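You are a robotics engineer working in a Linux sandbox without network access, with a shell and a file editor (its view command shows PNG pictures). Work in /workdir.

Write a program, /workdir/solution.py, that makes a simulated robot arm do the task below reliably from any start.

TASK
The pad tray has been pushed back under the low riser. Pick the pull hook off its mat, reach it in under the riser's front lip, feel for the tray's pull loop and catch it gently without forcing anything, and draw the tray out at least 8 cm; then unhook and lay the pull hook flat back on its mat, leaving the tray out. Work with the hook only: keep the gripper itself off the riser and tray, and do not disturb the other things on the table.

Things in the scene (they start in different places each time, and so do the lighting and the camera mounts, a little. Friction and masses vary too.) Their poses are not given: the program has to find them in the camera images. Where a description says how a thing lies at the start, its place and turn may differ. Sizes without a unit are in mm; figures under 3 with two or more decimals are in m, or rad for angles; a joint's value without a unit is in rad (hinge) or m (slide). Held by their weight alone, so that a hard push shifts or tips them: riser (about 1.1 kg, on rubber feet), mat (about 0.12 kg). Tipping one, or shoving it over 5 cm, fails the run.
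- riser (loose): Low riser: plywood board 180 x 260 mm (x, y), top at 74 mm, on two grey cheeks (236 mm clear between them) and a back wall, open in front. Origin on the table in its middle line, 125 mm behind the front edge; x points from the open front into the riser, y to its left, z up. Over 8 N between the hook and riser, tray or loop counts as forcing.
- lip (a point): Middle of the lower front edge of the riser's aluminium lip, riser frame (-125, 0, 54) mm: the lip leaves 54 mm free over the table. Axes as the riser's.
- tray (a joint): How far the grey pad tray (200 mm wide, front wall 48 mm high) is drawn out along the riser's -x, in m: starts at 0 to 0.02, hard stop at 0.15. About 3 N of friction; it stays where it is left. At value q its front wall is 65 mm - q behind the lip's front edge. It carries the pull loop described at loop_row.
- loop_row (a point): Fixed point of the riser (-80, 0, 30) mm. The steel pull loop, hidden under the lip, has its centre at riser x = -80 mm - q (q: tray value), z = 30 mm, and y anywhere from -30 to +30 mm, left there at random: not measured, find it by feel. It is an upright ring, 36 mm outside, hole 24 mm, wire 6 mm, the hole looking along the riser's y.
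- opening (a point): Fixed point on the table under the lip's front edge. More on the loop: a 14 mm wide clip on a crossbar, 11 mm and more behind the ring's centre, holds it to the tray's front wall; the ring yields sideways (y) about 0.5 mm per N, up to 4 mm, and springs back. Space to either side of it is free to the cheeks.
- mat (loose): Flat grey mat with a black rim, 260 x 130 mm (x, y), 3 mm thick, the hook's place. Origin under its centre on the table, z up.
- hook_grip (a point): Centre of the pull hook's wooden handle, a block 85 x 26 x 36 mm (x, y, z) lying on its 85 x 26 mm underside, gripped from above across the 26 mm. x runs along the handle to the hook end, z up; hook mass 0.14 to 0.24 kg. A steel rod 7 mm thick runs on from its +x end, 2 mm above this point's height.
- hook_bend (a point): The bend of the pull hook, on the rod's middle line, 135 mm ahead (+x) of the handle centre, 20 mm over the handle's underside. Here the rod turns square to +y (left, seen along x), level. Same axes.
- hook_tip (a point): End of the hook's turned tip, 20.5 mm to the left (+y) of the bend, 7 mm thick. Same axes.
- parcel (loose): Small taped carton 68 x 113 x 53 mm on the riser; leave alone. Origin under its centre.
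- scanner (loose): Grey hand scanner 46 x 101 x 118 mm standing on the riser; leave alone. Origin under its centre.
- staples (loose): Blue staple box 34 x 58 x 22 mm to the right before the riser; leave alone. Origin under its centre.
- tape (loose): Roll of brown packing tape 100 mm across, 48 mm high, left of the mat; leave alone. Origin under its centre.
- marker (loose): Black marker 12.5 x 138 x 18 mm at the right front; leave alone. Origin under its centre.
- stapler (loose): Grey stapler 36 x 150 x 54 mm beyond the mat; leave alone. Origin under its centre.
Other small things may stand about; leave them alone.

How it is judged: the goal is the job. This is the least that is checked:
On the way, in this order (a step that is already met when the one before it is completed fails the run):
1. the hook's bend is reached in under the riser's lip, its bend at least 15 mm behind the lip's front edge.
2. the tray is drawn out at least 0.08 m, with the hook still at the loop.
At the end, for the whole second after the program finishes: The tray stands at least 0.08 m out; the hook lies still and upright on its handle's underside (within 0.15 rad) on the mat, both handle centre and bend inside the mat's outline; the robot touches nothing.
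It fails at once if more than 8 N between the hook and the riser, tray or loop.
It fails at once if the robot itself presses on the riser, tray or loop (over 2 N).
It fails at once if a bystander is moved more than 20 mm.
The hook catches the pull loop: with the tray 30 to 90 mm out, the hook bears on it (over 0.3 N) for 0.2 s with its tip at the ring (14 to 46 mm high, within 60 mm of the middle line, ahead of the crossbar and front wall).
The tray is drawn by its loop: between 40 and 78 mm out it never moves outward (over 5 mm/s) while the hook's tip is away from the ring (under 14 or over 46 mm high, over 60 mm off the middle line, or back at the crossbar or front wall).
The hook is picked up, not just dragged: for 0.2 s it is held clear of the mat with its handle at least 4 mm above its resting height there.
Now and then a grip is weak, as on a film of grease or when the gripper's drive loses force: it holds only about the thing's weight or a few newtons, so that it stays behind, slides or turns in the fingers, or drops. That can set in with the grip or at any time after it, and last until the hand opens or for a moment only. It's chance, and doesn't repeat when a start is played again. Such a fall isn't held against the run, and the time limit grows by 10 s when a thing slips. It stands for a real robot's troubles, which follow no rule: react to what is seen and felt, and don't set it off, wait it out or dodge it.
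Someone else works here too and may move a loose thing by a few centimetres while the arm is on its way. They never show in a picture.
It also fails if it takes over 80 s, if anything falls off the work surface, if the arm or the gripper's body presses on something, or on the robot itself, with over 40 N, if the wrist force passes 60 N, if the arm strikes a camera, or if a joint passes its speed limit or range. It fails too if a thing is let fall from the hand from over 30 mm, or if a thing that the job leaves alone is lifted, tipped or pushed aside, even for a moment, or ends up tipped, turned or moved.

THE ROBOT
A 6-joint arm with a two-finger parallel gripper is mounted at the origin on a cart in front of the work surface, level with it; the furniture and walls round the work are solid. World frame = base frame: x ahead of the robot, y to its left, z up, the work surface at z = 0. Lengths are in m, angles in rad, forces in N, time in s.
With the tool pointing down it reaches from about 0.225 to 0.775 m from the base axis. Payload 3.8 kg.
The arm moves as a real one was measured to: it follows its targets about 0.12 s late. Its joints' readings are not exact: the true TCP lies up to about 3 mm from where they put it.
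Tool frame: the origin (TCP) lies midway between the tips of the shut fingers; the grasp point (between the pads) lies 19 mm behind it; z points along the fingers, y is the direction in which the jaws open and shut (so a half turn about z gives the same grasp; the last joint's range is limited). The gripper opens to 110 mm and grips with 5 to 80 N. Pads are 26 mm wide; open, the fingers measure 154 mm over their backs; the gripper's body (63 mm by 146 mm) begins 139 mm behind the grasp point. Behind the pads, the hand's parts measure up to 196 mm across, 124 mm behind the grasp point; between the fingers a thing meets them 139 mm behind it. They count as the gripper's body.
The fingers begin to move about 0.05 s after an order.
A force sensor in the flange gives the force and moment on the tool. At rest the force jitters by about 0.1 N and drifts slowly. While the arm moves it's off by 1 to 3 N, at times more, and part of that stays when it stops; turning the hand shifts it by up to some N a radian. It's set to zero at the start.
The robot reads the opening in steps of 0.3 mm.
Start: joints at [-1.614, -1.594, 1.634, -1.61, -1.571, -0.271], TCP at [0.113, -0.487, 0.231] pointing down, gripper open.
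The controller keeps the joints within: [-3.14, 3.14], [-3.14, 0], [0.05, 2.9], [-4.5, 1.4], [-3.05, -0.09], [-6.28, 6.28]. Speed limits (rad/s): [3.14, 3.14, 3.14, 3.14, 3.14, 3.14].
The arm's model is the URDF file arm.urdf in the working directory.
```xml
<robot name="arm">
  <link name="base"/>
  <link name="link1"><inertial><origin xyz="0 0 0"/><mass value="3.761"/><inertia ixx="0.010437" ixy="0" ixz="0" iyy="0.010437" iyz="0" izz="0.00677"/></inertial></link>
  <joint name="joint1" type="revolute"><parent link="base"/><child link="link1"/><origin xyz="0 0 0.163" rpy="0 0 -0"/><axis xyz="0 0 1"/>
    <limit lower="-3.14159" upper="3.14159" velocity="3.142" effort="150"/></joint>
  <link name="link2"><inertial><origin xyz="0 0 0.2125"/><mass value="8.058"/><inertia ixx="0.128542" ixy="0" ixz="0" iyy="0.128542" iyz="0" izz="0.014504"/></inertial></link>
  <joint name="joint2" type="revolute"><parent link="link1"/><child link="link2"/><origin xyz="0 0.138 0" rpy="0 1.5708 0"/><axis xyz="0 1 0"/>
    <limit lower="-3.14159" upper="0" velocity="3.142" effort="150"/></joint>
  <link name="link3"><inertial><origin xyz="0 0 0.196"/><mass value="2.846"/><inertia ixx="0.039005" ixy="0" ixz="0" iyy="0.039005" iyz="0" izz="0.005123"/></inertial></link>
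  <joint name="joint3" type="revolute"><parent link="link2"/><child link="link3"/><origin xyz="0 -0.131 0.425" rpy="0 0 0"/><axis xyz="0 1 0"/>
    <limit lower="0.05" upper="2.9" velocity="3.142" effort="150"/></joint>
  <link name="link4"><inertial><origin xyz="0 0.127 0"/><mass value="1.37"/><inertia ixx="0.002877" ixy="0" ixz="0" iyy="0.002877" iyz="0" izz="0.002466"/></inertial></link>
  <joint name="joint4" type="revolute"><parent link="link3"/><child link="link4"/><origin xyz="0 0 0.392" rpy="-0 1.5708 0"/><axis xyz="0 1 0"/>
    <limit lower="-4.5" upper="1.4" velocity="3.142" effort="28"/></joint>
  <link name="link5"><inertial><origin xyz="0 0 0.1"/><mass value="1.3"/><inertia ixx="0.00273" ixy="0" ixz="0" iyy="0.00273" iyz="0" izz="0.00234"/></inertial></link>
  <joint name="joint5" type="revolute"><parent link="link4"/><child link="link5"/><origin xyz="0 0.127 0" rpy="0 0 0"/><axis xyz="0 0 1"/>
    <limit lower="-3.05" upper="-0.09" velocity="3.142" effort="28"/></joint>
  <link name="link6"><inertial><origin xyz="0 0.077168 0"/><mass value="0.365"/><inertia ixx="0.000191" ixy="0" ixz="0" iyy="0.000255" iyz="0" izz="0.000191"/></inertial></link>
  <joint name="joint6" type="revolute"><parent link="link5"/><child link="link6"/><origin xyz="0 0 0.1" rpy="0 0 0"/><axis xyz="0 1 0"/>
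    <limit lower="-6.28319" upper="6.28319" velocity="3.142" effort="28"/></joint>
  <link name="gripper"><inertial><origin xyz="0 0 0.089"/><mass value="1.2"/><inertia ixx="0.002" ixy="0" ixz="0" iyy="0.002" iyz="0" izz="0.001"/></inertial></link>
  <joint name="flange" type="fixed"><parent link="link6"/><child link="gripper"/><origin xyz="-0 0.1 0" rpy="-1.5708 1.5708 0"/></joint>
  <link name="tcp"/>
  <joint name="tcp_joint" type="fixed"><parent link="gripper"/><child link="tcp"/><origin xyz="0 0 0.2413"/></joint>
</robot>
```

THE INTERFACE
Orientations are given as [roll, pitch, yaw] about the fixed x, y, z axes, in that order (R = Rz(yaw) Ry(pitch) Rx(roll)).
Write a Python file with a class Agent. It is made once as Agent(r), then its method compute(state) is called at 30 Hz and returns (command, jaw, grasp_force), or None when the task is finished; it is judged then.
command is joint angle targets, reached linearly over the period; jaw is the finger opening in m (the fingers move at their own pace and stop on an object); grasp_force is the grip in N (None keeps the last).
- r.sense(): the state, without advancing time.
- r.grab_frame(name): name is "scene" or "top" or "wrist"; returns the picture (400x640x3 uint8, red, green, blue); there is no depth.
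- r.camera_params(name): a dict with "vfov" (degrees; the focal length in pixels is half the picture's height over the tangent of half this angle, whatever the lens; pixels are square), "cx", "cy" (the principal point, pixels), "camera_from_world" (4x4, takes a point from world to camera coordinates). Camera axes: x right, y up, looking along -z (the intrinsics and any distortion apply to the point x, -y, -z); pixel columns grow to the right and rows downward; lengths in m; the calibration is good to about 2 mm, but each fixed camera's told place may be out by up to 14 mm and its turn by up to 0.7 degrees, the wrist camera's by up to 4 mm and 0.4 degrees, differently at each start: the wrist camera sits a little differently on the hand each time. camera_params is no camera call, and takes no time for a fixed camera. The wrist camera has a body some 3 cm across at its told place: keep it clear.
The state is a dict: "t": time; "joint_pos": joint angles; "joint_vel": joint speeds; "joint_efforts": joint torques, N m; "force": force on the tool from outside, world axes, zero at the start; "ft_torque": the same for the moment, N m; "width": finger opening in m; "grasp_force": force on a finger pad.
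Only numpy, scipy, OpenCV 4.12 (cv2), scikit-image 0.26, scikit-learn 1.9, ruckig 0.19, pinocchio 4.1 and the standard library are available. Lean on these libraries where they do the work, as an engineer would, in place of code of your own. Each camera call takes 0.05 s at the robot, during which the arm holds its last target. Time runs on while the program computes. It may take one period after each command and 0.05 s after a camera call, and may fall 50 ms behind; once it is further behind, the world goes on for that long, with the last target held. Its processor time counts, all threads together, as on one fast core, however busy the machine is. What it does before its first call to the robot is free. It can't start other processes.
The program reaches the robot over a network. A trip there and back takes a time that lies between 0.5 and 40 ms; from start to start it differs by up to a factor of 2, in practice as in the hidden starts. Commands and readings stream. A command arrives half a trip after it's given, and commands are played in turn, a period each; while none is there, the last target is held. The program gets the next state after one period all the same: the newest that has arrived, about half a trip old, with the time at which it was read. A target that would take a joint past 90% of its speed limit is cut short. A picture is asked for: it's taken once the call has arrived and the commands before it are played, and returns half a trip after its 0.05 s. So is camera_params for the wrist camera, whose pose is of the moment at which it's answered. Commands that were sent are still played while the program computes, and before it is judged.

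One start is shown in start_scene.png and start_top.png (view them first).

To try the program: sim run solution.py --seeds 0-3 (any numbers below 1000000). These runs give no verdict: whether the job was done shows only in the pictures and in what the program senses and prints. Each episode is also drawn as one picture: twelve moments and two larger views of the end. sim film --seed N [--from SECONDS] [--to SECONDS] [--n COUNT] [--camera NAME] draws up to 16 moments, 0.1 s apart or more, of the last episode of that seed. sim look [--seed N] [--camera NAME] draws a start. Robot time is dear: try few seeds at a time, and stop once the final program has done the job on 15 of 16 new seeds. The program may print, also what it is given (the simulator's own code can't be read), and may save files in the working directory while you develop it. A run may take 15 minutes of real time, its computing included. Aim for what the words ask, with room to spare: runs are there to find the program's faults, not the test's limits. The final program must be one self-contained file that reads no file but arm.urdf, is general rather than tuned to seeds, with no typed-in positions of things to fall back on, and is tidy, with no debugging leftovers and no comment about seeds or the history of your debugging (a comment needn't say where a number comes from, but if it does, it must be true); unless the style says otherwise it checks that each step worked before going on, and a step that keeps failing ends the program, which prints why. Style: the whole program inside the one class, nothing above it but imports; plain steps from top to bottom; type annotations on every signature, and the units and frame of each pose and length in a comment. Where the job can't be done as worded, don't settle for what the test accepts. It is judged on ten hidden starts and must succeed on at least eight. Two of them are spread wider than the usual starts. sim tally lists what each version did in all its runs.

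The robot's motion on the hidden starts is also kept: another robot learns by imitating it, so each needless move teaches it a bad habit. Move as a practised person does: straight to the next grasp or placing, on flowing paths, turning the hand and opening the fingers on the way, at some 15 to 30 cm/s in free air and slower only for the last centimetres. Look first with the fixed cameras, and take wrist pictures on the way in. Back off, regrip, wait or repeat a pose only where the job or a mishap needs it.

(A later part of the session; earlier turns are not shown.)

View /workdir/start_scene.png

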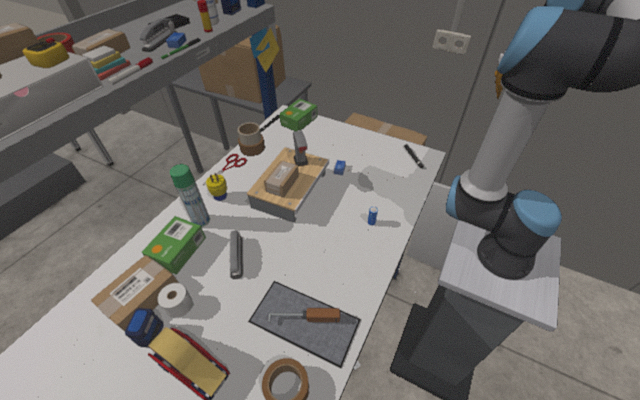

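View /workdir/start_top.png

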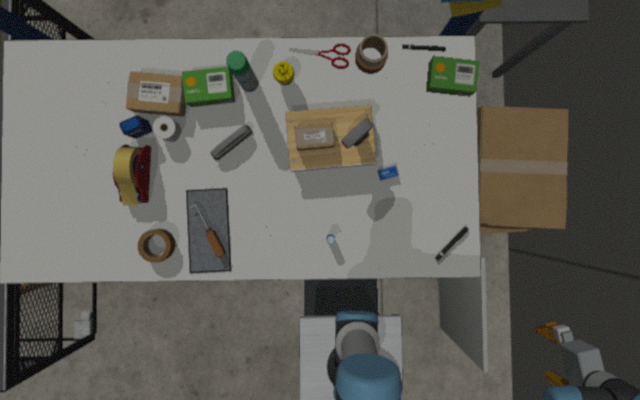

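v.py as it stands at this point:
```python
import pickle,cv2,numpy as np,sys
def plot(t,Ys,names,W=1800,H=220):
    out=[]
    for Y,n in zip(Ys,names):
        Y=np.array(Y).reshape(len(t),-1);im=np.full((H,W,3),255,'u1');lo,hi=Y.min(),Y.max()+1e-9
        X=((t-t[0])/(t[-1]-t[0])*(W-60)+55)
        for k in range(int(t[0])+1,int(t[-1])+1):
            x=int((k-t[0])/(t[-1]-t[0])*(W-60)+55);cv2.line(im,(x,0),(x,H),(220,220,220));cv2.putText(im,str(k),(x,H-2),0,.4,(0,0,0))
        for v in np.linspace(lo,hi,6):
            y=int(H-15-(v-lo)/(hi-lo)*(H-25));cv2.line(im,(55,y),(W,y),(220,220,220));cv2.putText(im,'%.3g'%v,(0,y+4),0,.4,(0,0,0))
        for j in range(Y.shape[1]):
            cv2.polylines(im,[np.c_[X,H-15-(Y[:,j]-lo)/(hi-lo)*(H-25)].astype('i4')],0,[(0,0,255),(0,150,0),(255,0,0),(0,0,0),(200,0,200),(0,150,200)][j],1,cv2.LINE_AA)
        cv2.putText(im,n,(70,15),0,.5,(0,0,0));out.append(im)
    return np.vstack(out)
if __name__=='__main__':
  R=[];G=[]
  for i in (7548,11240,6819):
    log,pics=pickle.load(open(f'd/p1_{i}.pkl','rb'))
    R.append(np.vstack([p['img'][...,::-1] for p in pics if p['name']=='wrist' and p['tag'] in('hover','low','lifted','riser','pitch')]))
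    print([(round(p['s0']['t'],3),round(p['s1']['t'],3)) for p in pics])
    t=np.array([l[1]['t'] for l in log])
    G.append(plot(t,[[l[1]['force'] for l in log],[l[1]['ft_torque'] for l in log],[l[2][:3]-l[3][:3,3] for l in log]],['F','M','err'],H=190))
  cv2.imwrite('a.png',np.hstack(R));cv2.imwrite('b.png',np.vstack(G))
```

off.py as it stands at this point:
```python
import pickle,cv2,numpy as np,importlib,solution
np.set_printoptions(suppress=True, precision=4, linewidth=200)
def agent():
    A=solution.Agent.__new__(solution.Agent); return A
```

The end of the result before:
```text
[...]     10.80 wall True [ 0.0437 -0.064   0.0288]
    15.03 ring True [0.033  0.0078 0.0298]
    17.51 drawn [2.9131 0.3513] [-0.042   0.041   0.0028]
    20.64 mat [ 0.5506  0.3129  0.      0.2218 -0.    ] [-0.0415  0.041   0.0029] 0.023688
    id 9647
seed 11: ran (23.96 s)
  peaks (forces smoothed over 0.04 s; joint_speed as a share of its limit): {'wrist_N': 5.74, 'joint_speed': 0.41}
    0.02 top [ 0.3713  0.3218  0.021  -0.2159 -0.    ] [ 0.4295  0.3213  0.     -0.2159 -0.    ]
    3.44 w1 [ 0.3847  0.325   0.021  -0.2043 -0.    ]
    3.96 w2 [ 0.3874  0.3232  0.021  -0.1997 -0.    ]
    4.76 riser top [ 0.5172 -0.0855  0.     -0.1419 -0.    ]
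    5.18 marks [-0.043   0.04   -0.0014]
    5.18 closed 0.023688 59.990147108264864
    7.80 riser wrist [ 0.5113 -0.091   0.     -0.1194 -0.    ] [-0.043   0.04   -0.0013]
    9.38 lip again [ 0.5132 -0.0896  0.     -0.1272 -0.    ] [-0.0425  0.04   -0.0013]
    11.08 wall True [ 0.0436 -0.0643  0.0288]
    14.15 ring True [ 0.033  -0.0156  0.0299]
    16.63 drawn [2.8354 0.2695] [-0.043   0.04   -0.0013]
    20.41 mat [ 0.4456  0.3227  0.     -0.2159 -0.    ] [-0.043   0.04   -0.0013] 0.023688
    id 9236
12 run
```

```bash
cd /workdir; python - <<'E'
import pickle,cv2,numpy as np
from v import plot
I=[];G=[]
for i in (11202,11240,7770,11308):
    L,P,N=pickle.load(open(f'd/r_{i}.pkl','rb'))
    I.append(np.hstack([p['view'][0][:,200:520,::-1] for p in P[4:]]))
    L=[l for l in L if l['st']['t']>4.5]
    t=np.array([l['st']['t'] for l in L])
    G.append(plot(t,[[np.clip(l['push'],-6,6) for l in L],[[min(l['st']['width'],.027)*1e3,l['st']['grasp_force']/10+20] for l in L],[np.clip(l['st']['force'][2],-6,15) for l in L]],['push %d'%i,'width,grip','Fz'],H=150))
cv2.imwrite('a.png',np.vstack(I));cv2.imwrite('b.png',np.vstack(G))
E
sim film --seed 3 --from 4.5 --to 23 --n 16 --camera wrist
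```

View /workdir/a.png

View /workdir/b.png

```text
picture: /workdir/pics/part_0_3.png
```

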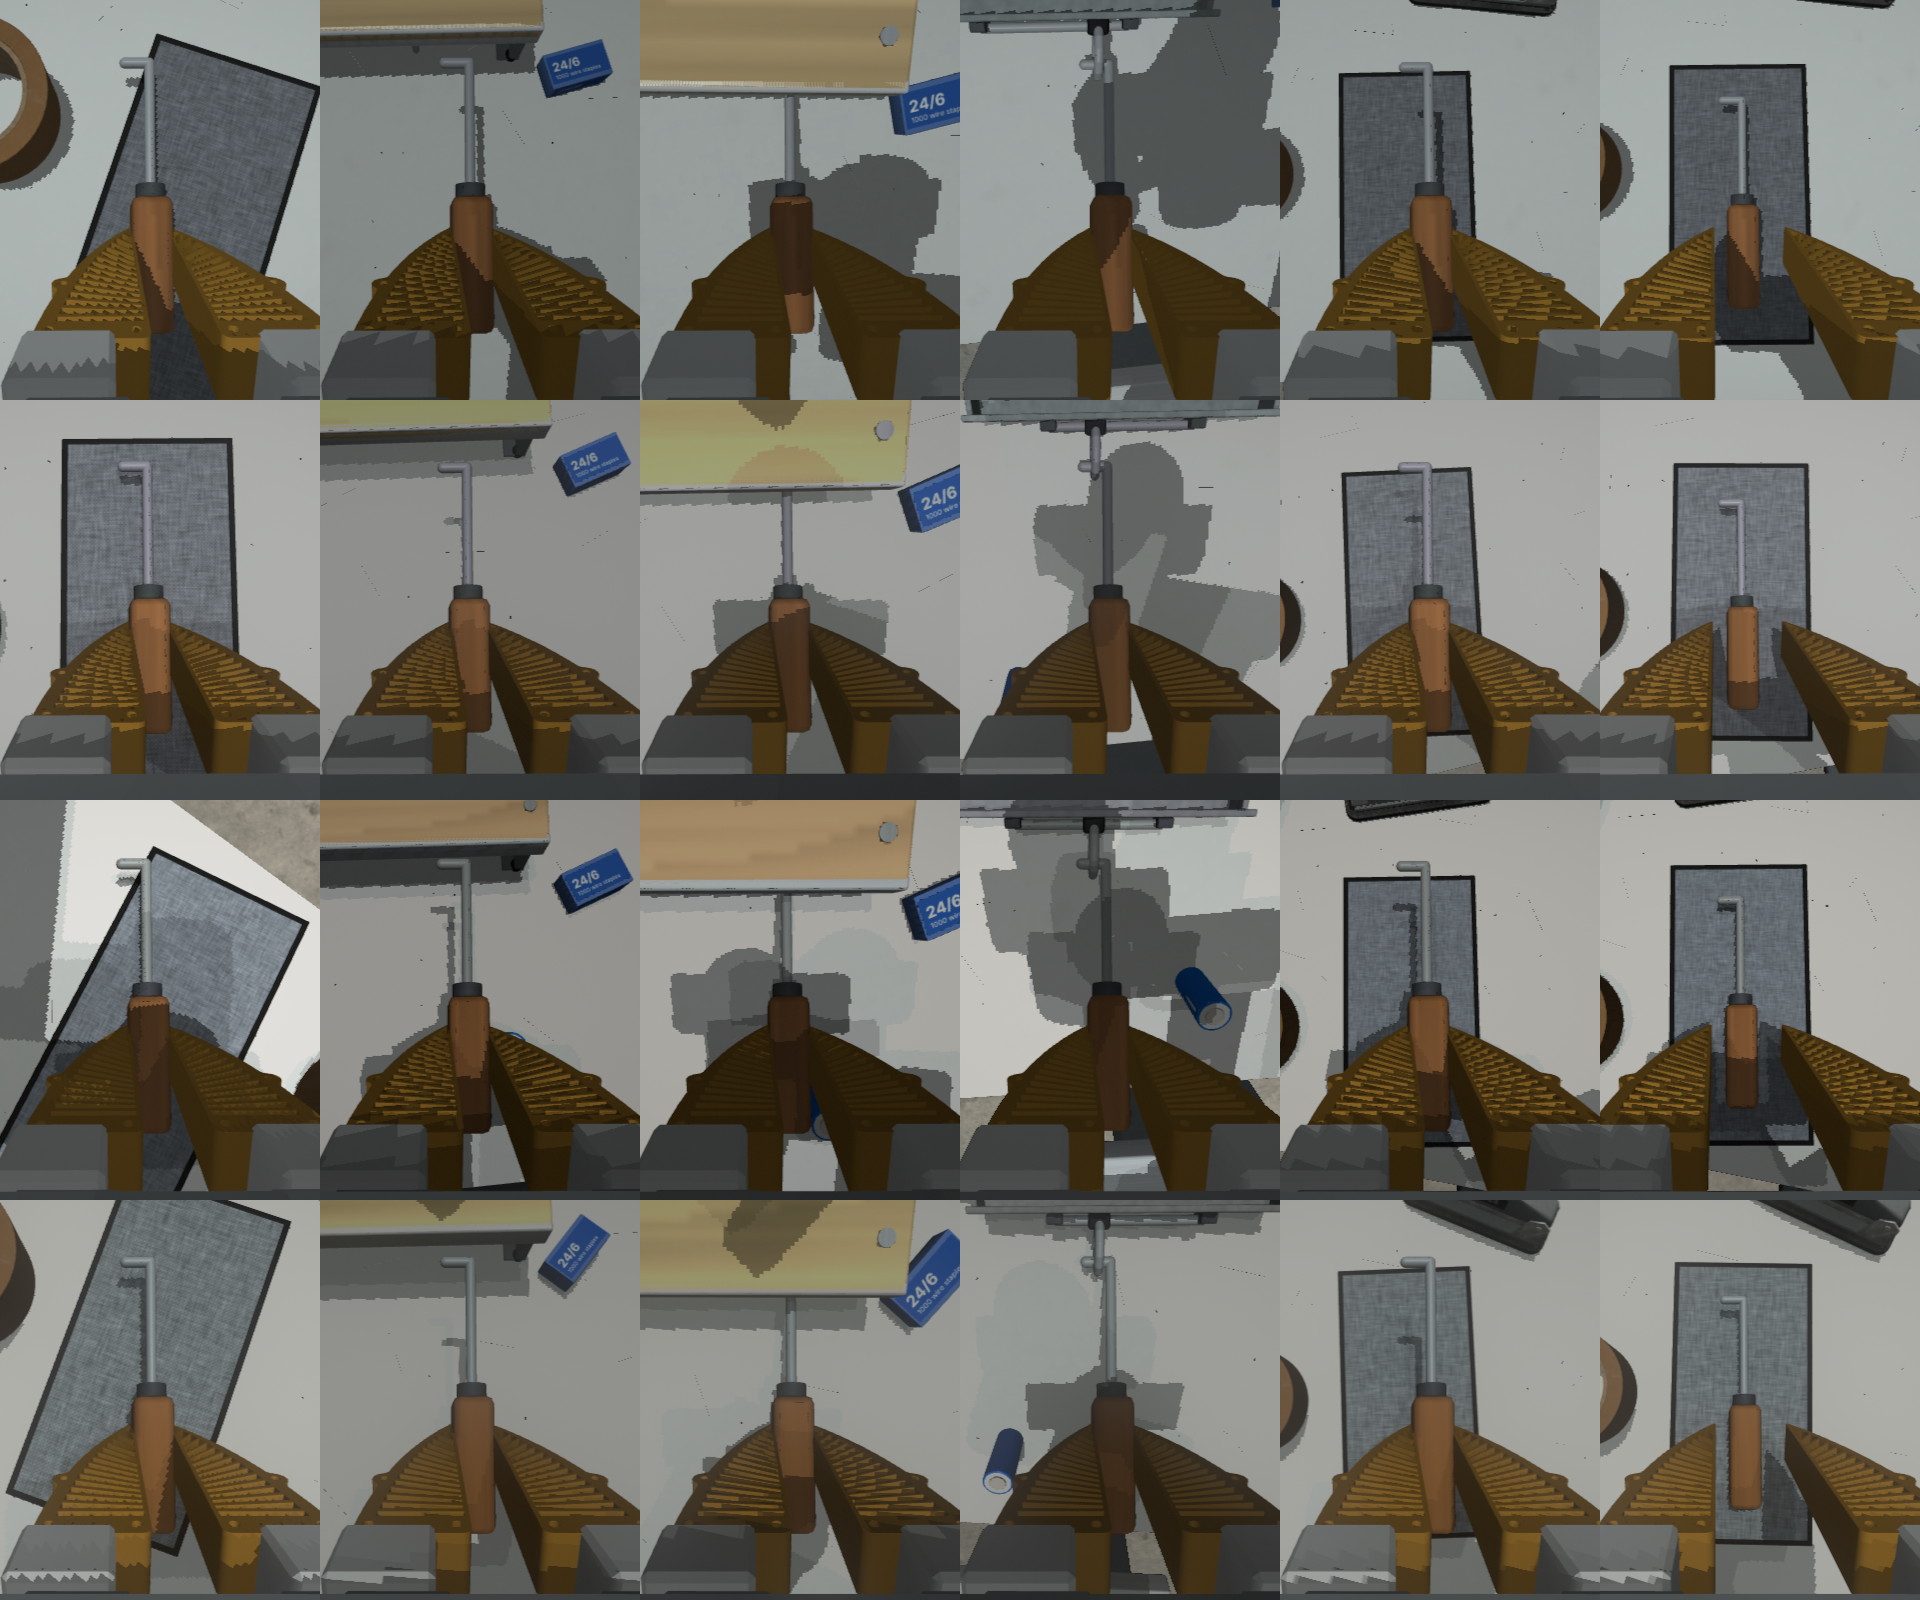

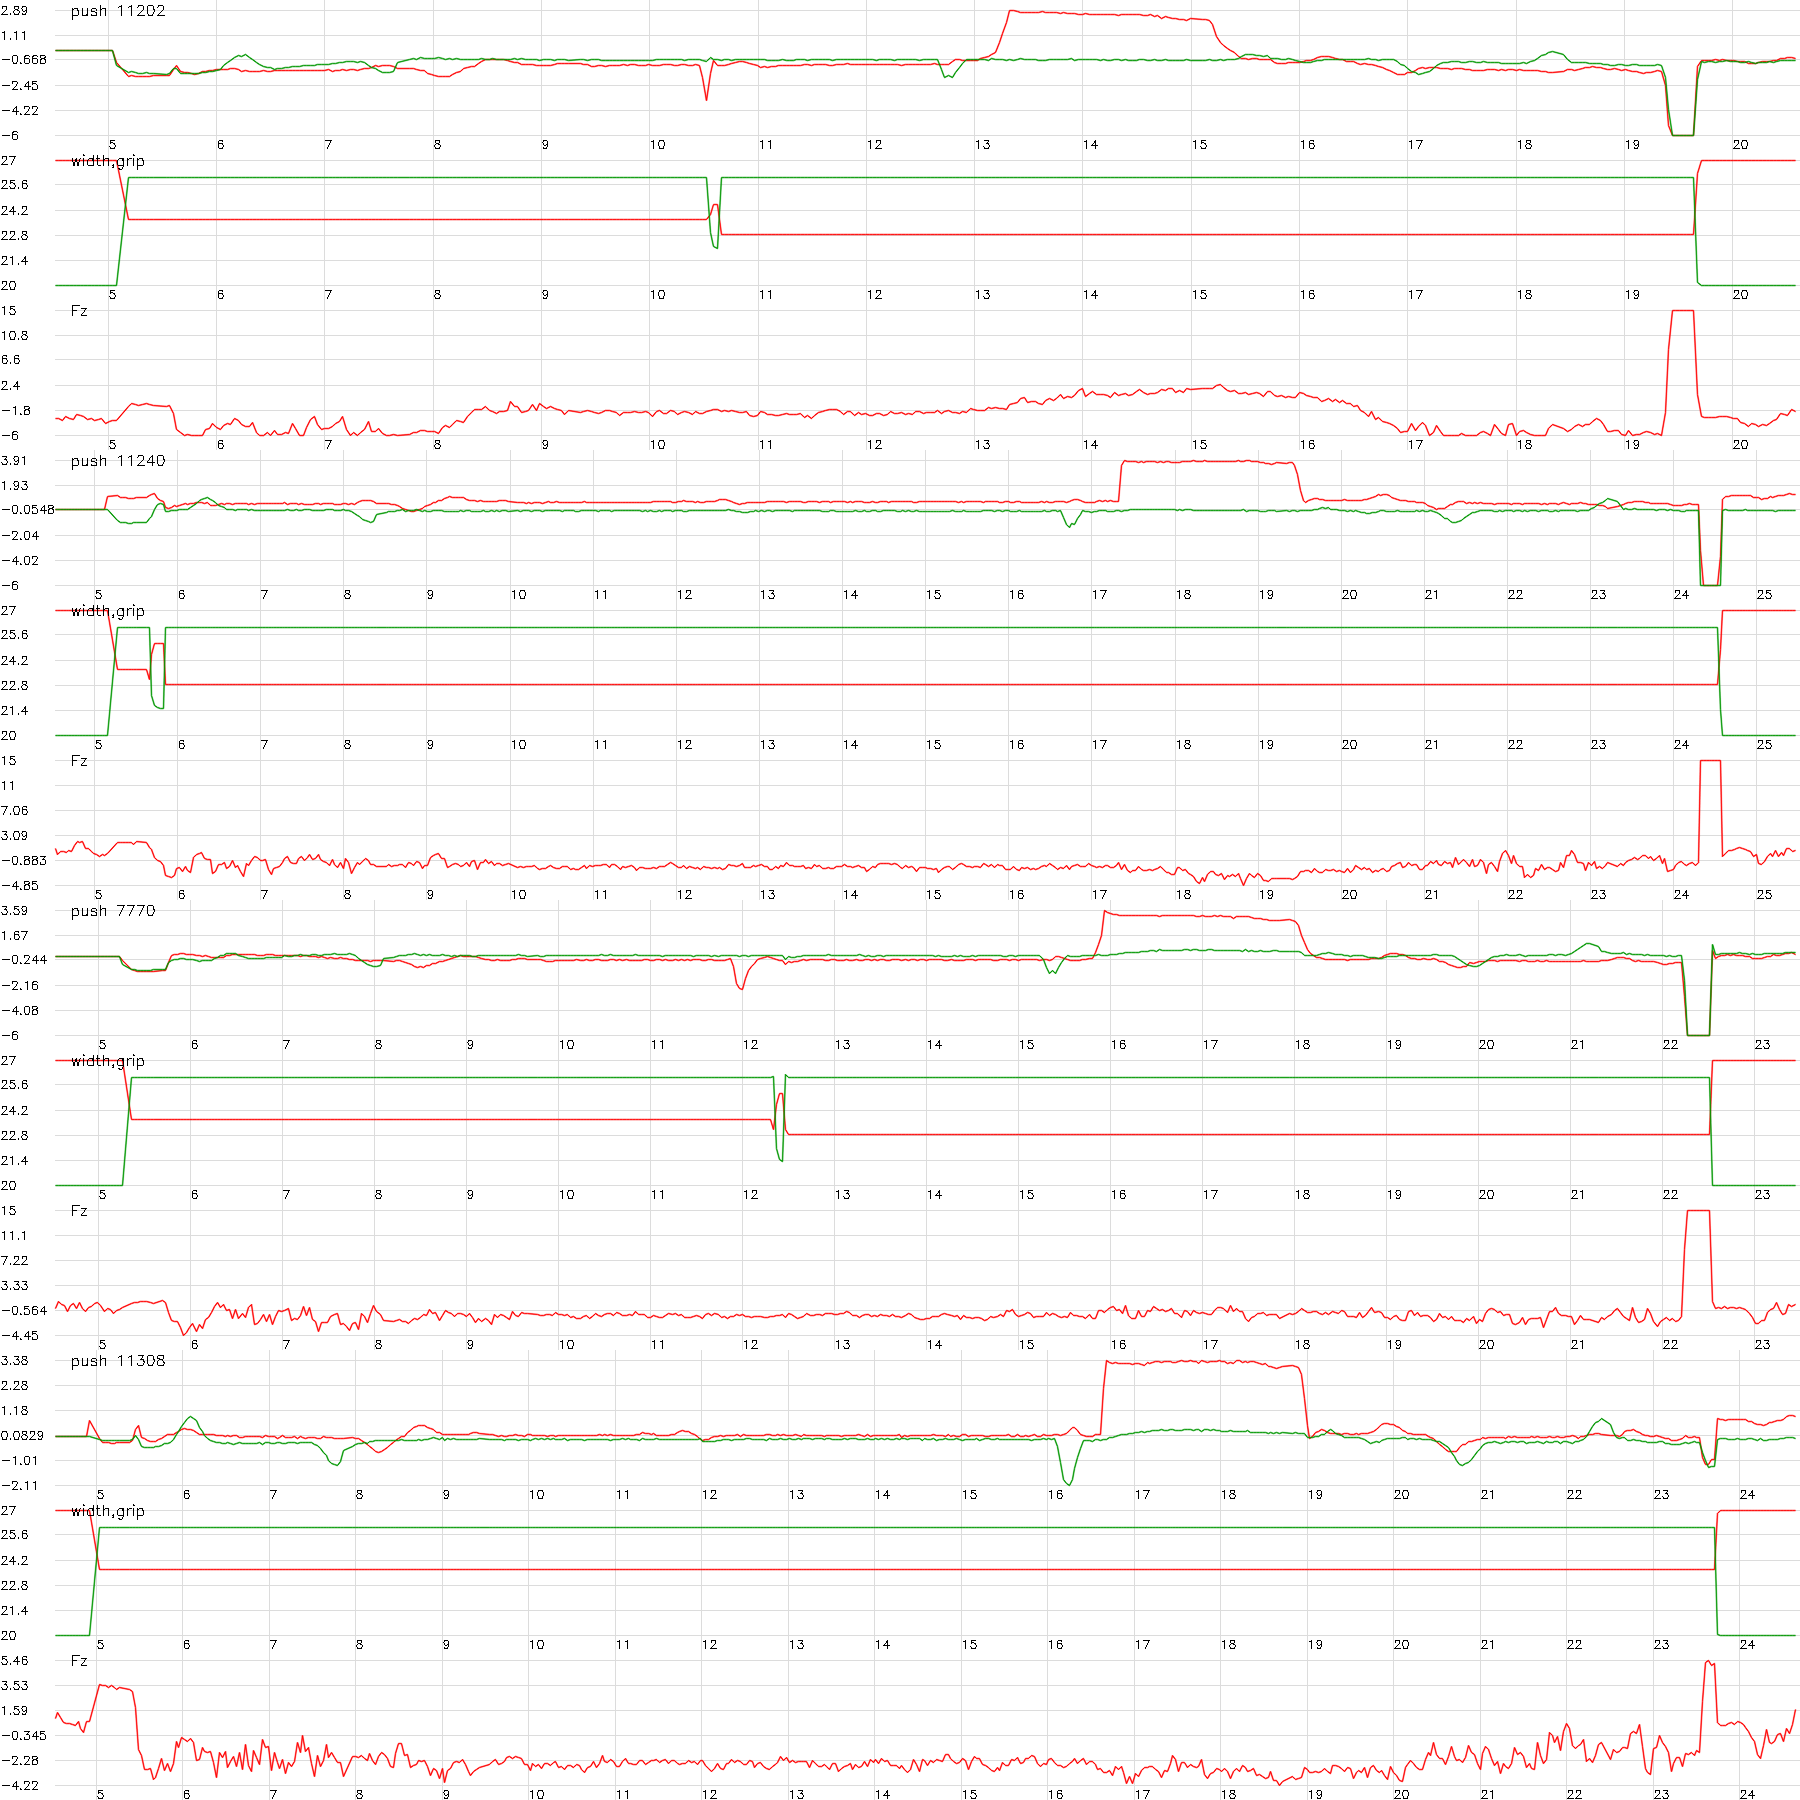

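```bash
cd /workdir; cat > t.py <<'E'
from off import *
import glob
from scipy.ndimage import uniform_filter1d
for i in (7548,11240,6819):
    log,pics=pickle.load(open(f'd/p1_{i}.pkl','rb'))
    k=[j for j,l in enumerate(log) if l[0]=='close'][0];k2=[j for j,l in enumerate(log) if l[0]=='carry'][0]
    m=lambda a,b,n:np.mean([l[1][n] for l in log[a:b]],0)
    dF=m(k2-7,k2,'force')-m(k-5,k+2,'force');dM=m(k2-7,k2,'ft_torque')-m(k-5,k+2,'ft_torque');y=log[k][2][3]
    print(dF[2],dM@[-np.sin(y),np.cos(y),0]/-dF[2])
A=agent()
def marks(view,side):
    step,half=.0005,(.18,.045)
    F=A.frame([0,side,0,0,0])
    c=A.plan(view,F,.014,(.1,.008),step)
    red=np.median((c[...,0]-c[...,1])[2:14],0)
    lev=np.sort(red)[-80]/2
    g=A.plan(view,A.frame([.135,side,0,0,0]),.002,(.05,.04),step).mean(2)
    rise=np.roll(g,-2,1)-np.roll(g,4,1)
    tip=np.median(rise[90:118],0)-np.maximum(0,np.maximum(np.median(rise[44:64],0),np.median(rise[136:156],0)))
    shaft=np.minimum(np.ptp(uniform_filter1d(g[70:91],7,axis=1),axis=0)/.2,1)
    sh=uniform_filter1d(shaft,17)
    sc=np.minimum(tip/.3,1+tip/3)+np.roll(sh,16)-np.roll(sh,-22)
    sc[:25]=sc[-30:]=-1
    k=sc.argmax();o=sc.copy();o[max(k-8,0):k+8]=-1
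    on=np.flatnonzero(red>lev)
    return np.array([on[0]*step-.1,on[-1]*step-.1,.085+k*step])*1e3,round(sc[k],2),round(o.max(),2),round(lev,2)
for f in sorted(glob.glob('d/r_*.pkl')):
  L,P,N=pickle.load(open(f,'rb'))
  if len(P)<6: continue
  cam=P[0]['cams']['wrist'];fo=200/np.tan(np.radians(cam['vfov'])/2);Pm=np.array([[fo,0,-cam['cx']],[0,-fo,-cam['cy']],[0,0,-1]])@P[0]['cfh'][:3]
  side=([a[1][2] for t,a in N if a[0]=='marks']+[0])[0]
  print(f)
  for p in P[4:-1]:
    if p['name']=='wrist': print('   ',p['who'][:8],*marks((p['view'][0],Pm),side))
E
python t.py; sim film --seed 10 --n 8 --camera top
```

```text
-2.332239313580664 0.003937492696068171
-2.271753471372658 0.009156396316539634
-2.3491752415912037 -0.009134479787410932
d/r_10425.pkl
    pick [-43.   41.  152.5] 2.43 1.25 0.17
    carry_to [-42.5  41.  133.5] 2.14 1.17 0.18
    feel_for [-42.5  41.  133. ] 2.15 1.79 0.18
    feel_for [-42.5  41.  115.5] 1.21 0.98 0.18
    draw_tra [-43.  41. 170.] 2.14 0.71 0.18
    unhook [-42.5  41.  134. ] 1.89 1.15 0.18
    lay_on_m [-43.  41. 133.] 2.16 2.07 0.18
d/r_10804.pkl
    pick [-42.5  41.  152. ] 2.36 1.49 0.2
    carry_to [-42.  41. 133.] 2.19 0.77 0.2
    feel_for [-42.5  41.  115. ] 1.23 0.98 0.19
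    draw_tra [-43.   41.  169.5] 1.82 1.14 0.19
    lay_on_m [-43.  41. 134.] 2.15 1.94 0.19
d/r_11202.pkl
    pick [-42.  42. 125.] 1.2 1.17 0.2
    carry_to [-41.5  42.  134. ] 2.05 0.72 0.2
    feel_for [-42.   42.5 115.5] 1.01 0.8 0.2
    draw_tra [-41.   42.5 167.5] 1.79 0.6 0.2
    lay_on_m [-41.   42.5 137. ] 1.97 1.83 0.2
d/r_11231.pkl
    pick [-43.  41. 133.] 1.79 1.33 0.21
    carry_to [-42.5  40.5 133. ] 2.03 0.77 0.2
    feel_for [-42.5  40.5 118.5] 1.0 0.97 0.19
    draw_tra [-43.   40.5 170. ] 2.14 0.77 0.2
    lay_on_m [-43.   41.  133.5] 2.11 2.07 0.21
d/r_11240.pkl
    pick [-42.  41. 132.] 1.81 1.27 0.18
    carry_to [-41.   40.5 131. ] 2.17 0.85 0.18
    feel_for [-41.   40.5 118. ] 1.06 0.91 0.18
    draw_tra [-41.   40.5 167. ] 2.09 1.08 0.18
    lay_on_m [-41.5  41.  137. ] 1.82 1.13 0.18
d/r_11308.pkl
    pick [-42.   42.  135.5] 1.73 1.17 0.17
    carry_to [-42.  42. 135.] 2.12 0.88 0.17
    feel_for [-42.   41.5 114. ] 0.97 0.97 0.16
    draw_tra [-42.   40.5 170. ] 1.66 0.87 0.16
    lay_on_m [-43.   42.  135.5] 2.16 1.75 0.17
d/r_11679.pkl
    pick [-42.   41.5 141.5] 2.2 1.46 0.18
    carry_to [-41.5  41.5 132.5] 2.04 0.65 0.19
    feel_for [-41.5  41.5 115.5] 0.92 0.88 0.19
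    draw_tra [-42.   41.5 169.5] 2.13 1.11 0.19
    lay_on_m [-41.5  41.5 133. ] 2.14 2.11 0.19
d/r_6884.pkl
    pick [-42.5  42.5 135. ] 1.22 1.12 0.16
    carry_to [-42.5  42.5 135.5] 2.06 0.54 0.17
    feel_for [-42.5  42.5 116. ] 1.1 0.94 0.17
    draw_tra [-42.5  42.5 135.5] 0.86 0.54 0.17
    lay_on_m [-43.   42.5 135.5] 2.19 1.57 0.16
d/r_7770.pkl
    pick [-41.5  42.5 140. ] 1.88 1.33 0.18
    carry_to [-41.5  42.  133. ] 2.03 1.16 0.19
    feel_for [-41.5  42.  119. ] 1.13 0.97 0.19
    draw_tra [-40.5  43.  168.5] 1.3 0.55 0.18
    lay_on_m [-40.5  42.5 132. ] 2.18 2.12 0.19
d/r_9236.pkl
    pick [-43.  40. 131.] 1.9 0.63 0.19
    carry_to [-43.  40. 131.] 2.14 0.69 0.19
    feel_for [-43.   40.  110.5] 0.94 0.9 0.19
    draw_tra [-43.  40. 167.] 2.3 1.12 0.19
    lay_on_m [-43.  40. 137.] 1.71 1.01 0.19
d/r_9647.pkl
    pick [-42.  41. 131.] 1.69 0.49 0.2
    carry_to [-41.5  41.  131.5] 2.13 0.78 0.2
    feel_for [-42.  41. 117.] 1.06 0.96 0.2
    draw_tra [-42.  41. 168.] 1.91 0.87 0.2
    lay_on_m [-41.5  41.  138. ] 2.1 1.53 0.2
d/r_9846.pkl
    pick [-42.  42. 134.] 1.87 1.42 0.21
    carry_to [-41.5  42.  134. ] 2.16 0.67 0.21
    feel_for [-42.   42.5 108. ] 0.93 0.9 0.21
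    draw_tra [-41.5  42.5 170. ] 1.73 0.76 0.21
    lay_on_m [-42.5  42.5 134.5] 2.22 1.67 0.21
picture: /workdir/pics/part_1_10.png
```

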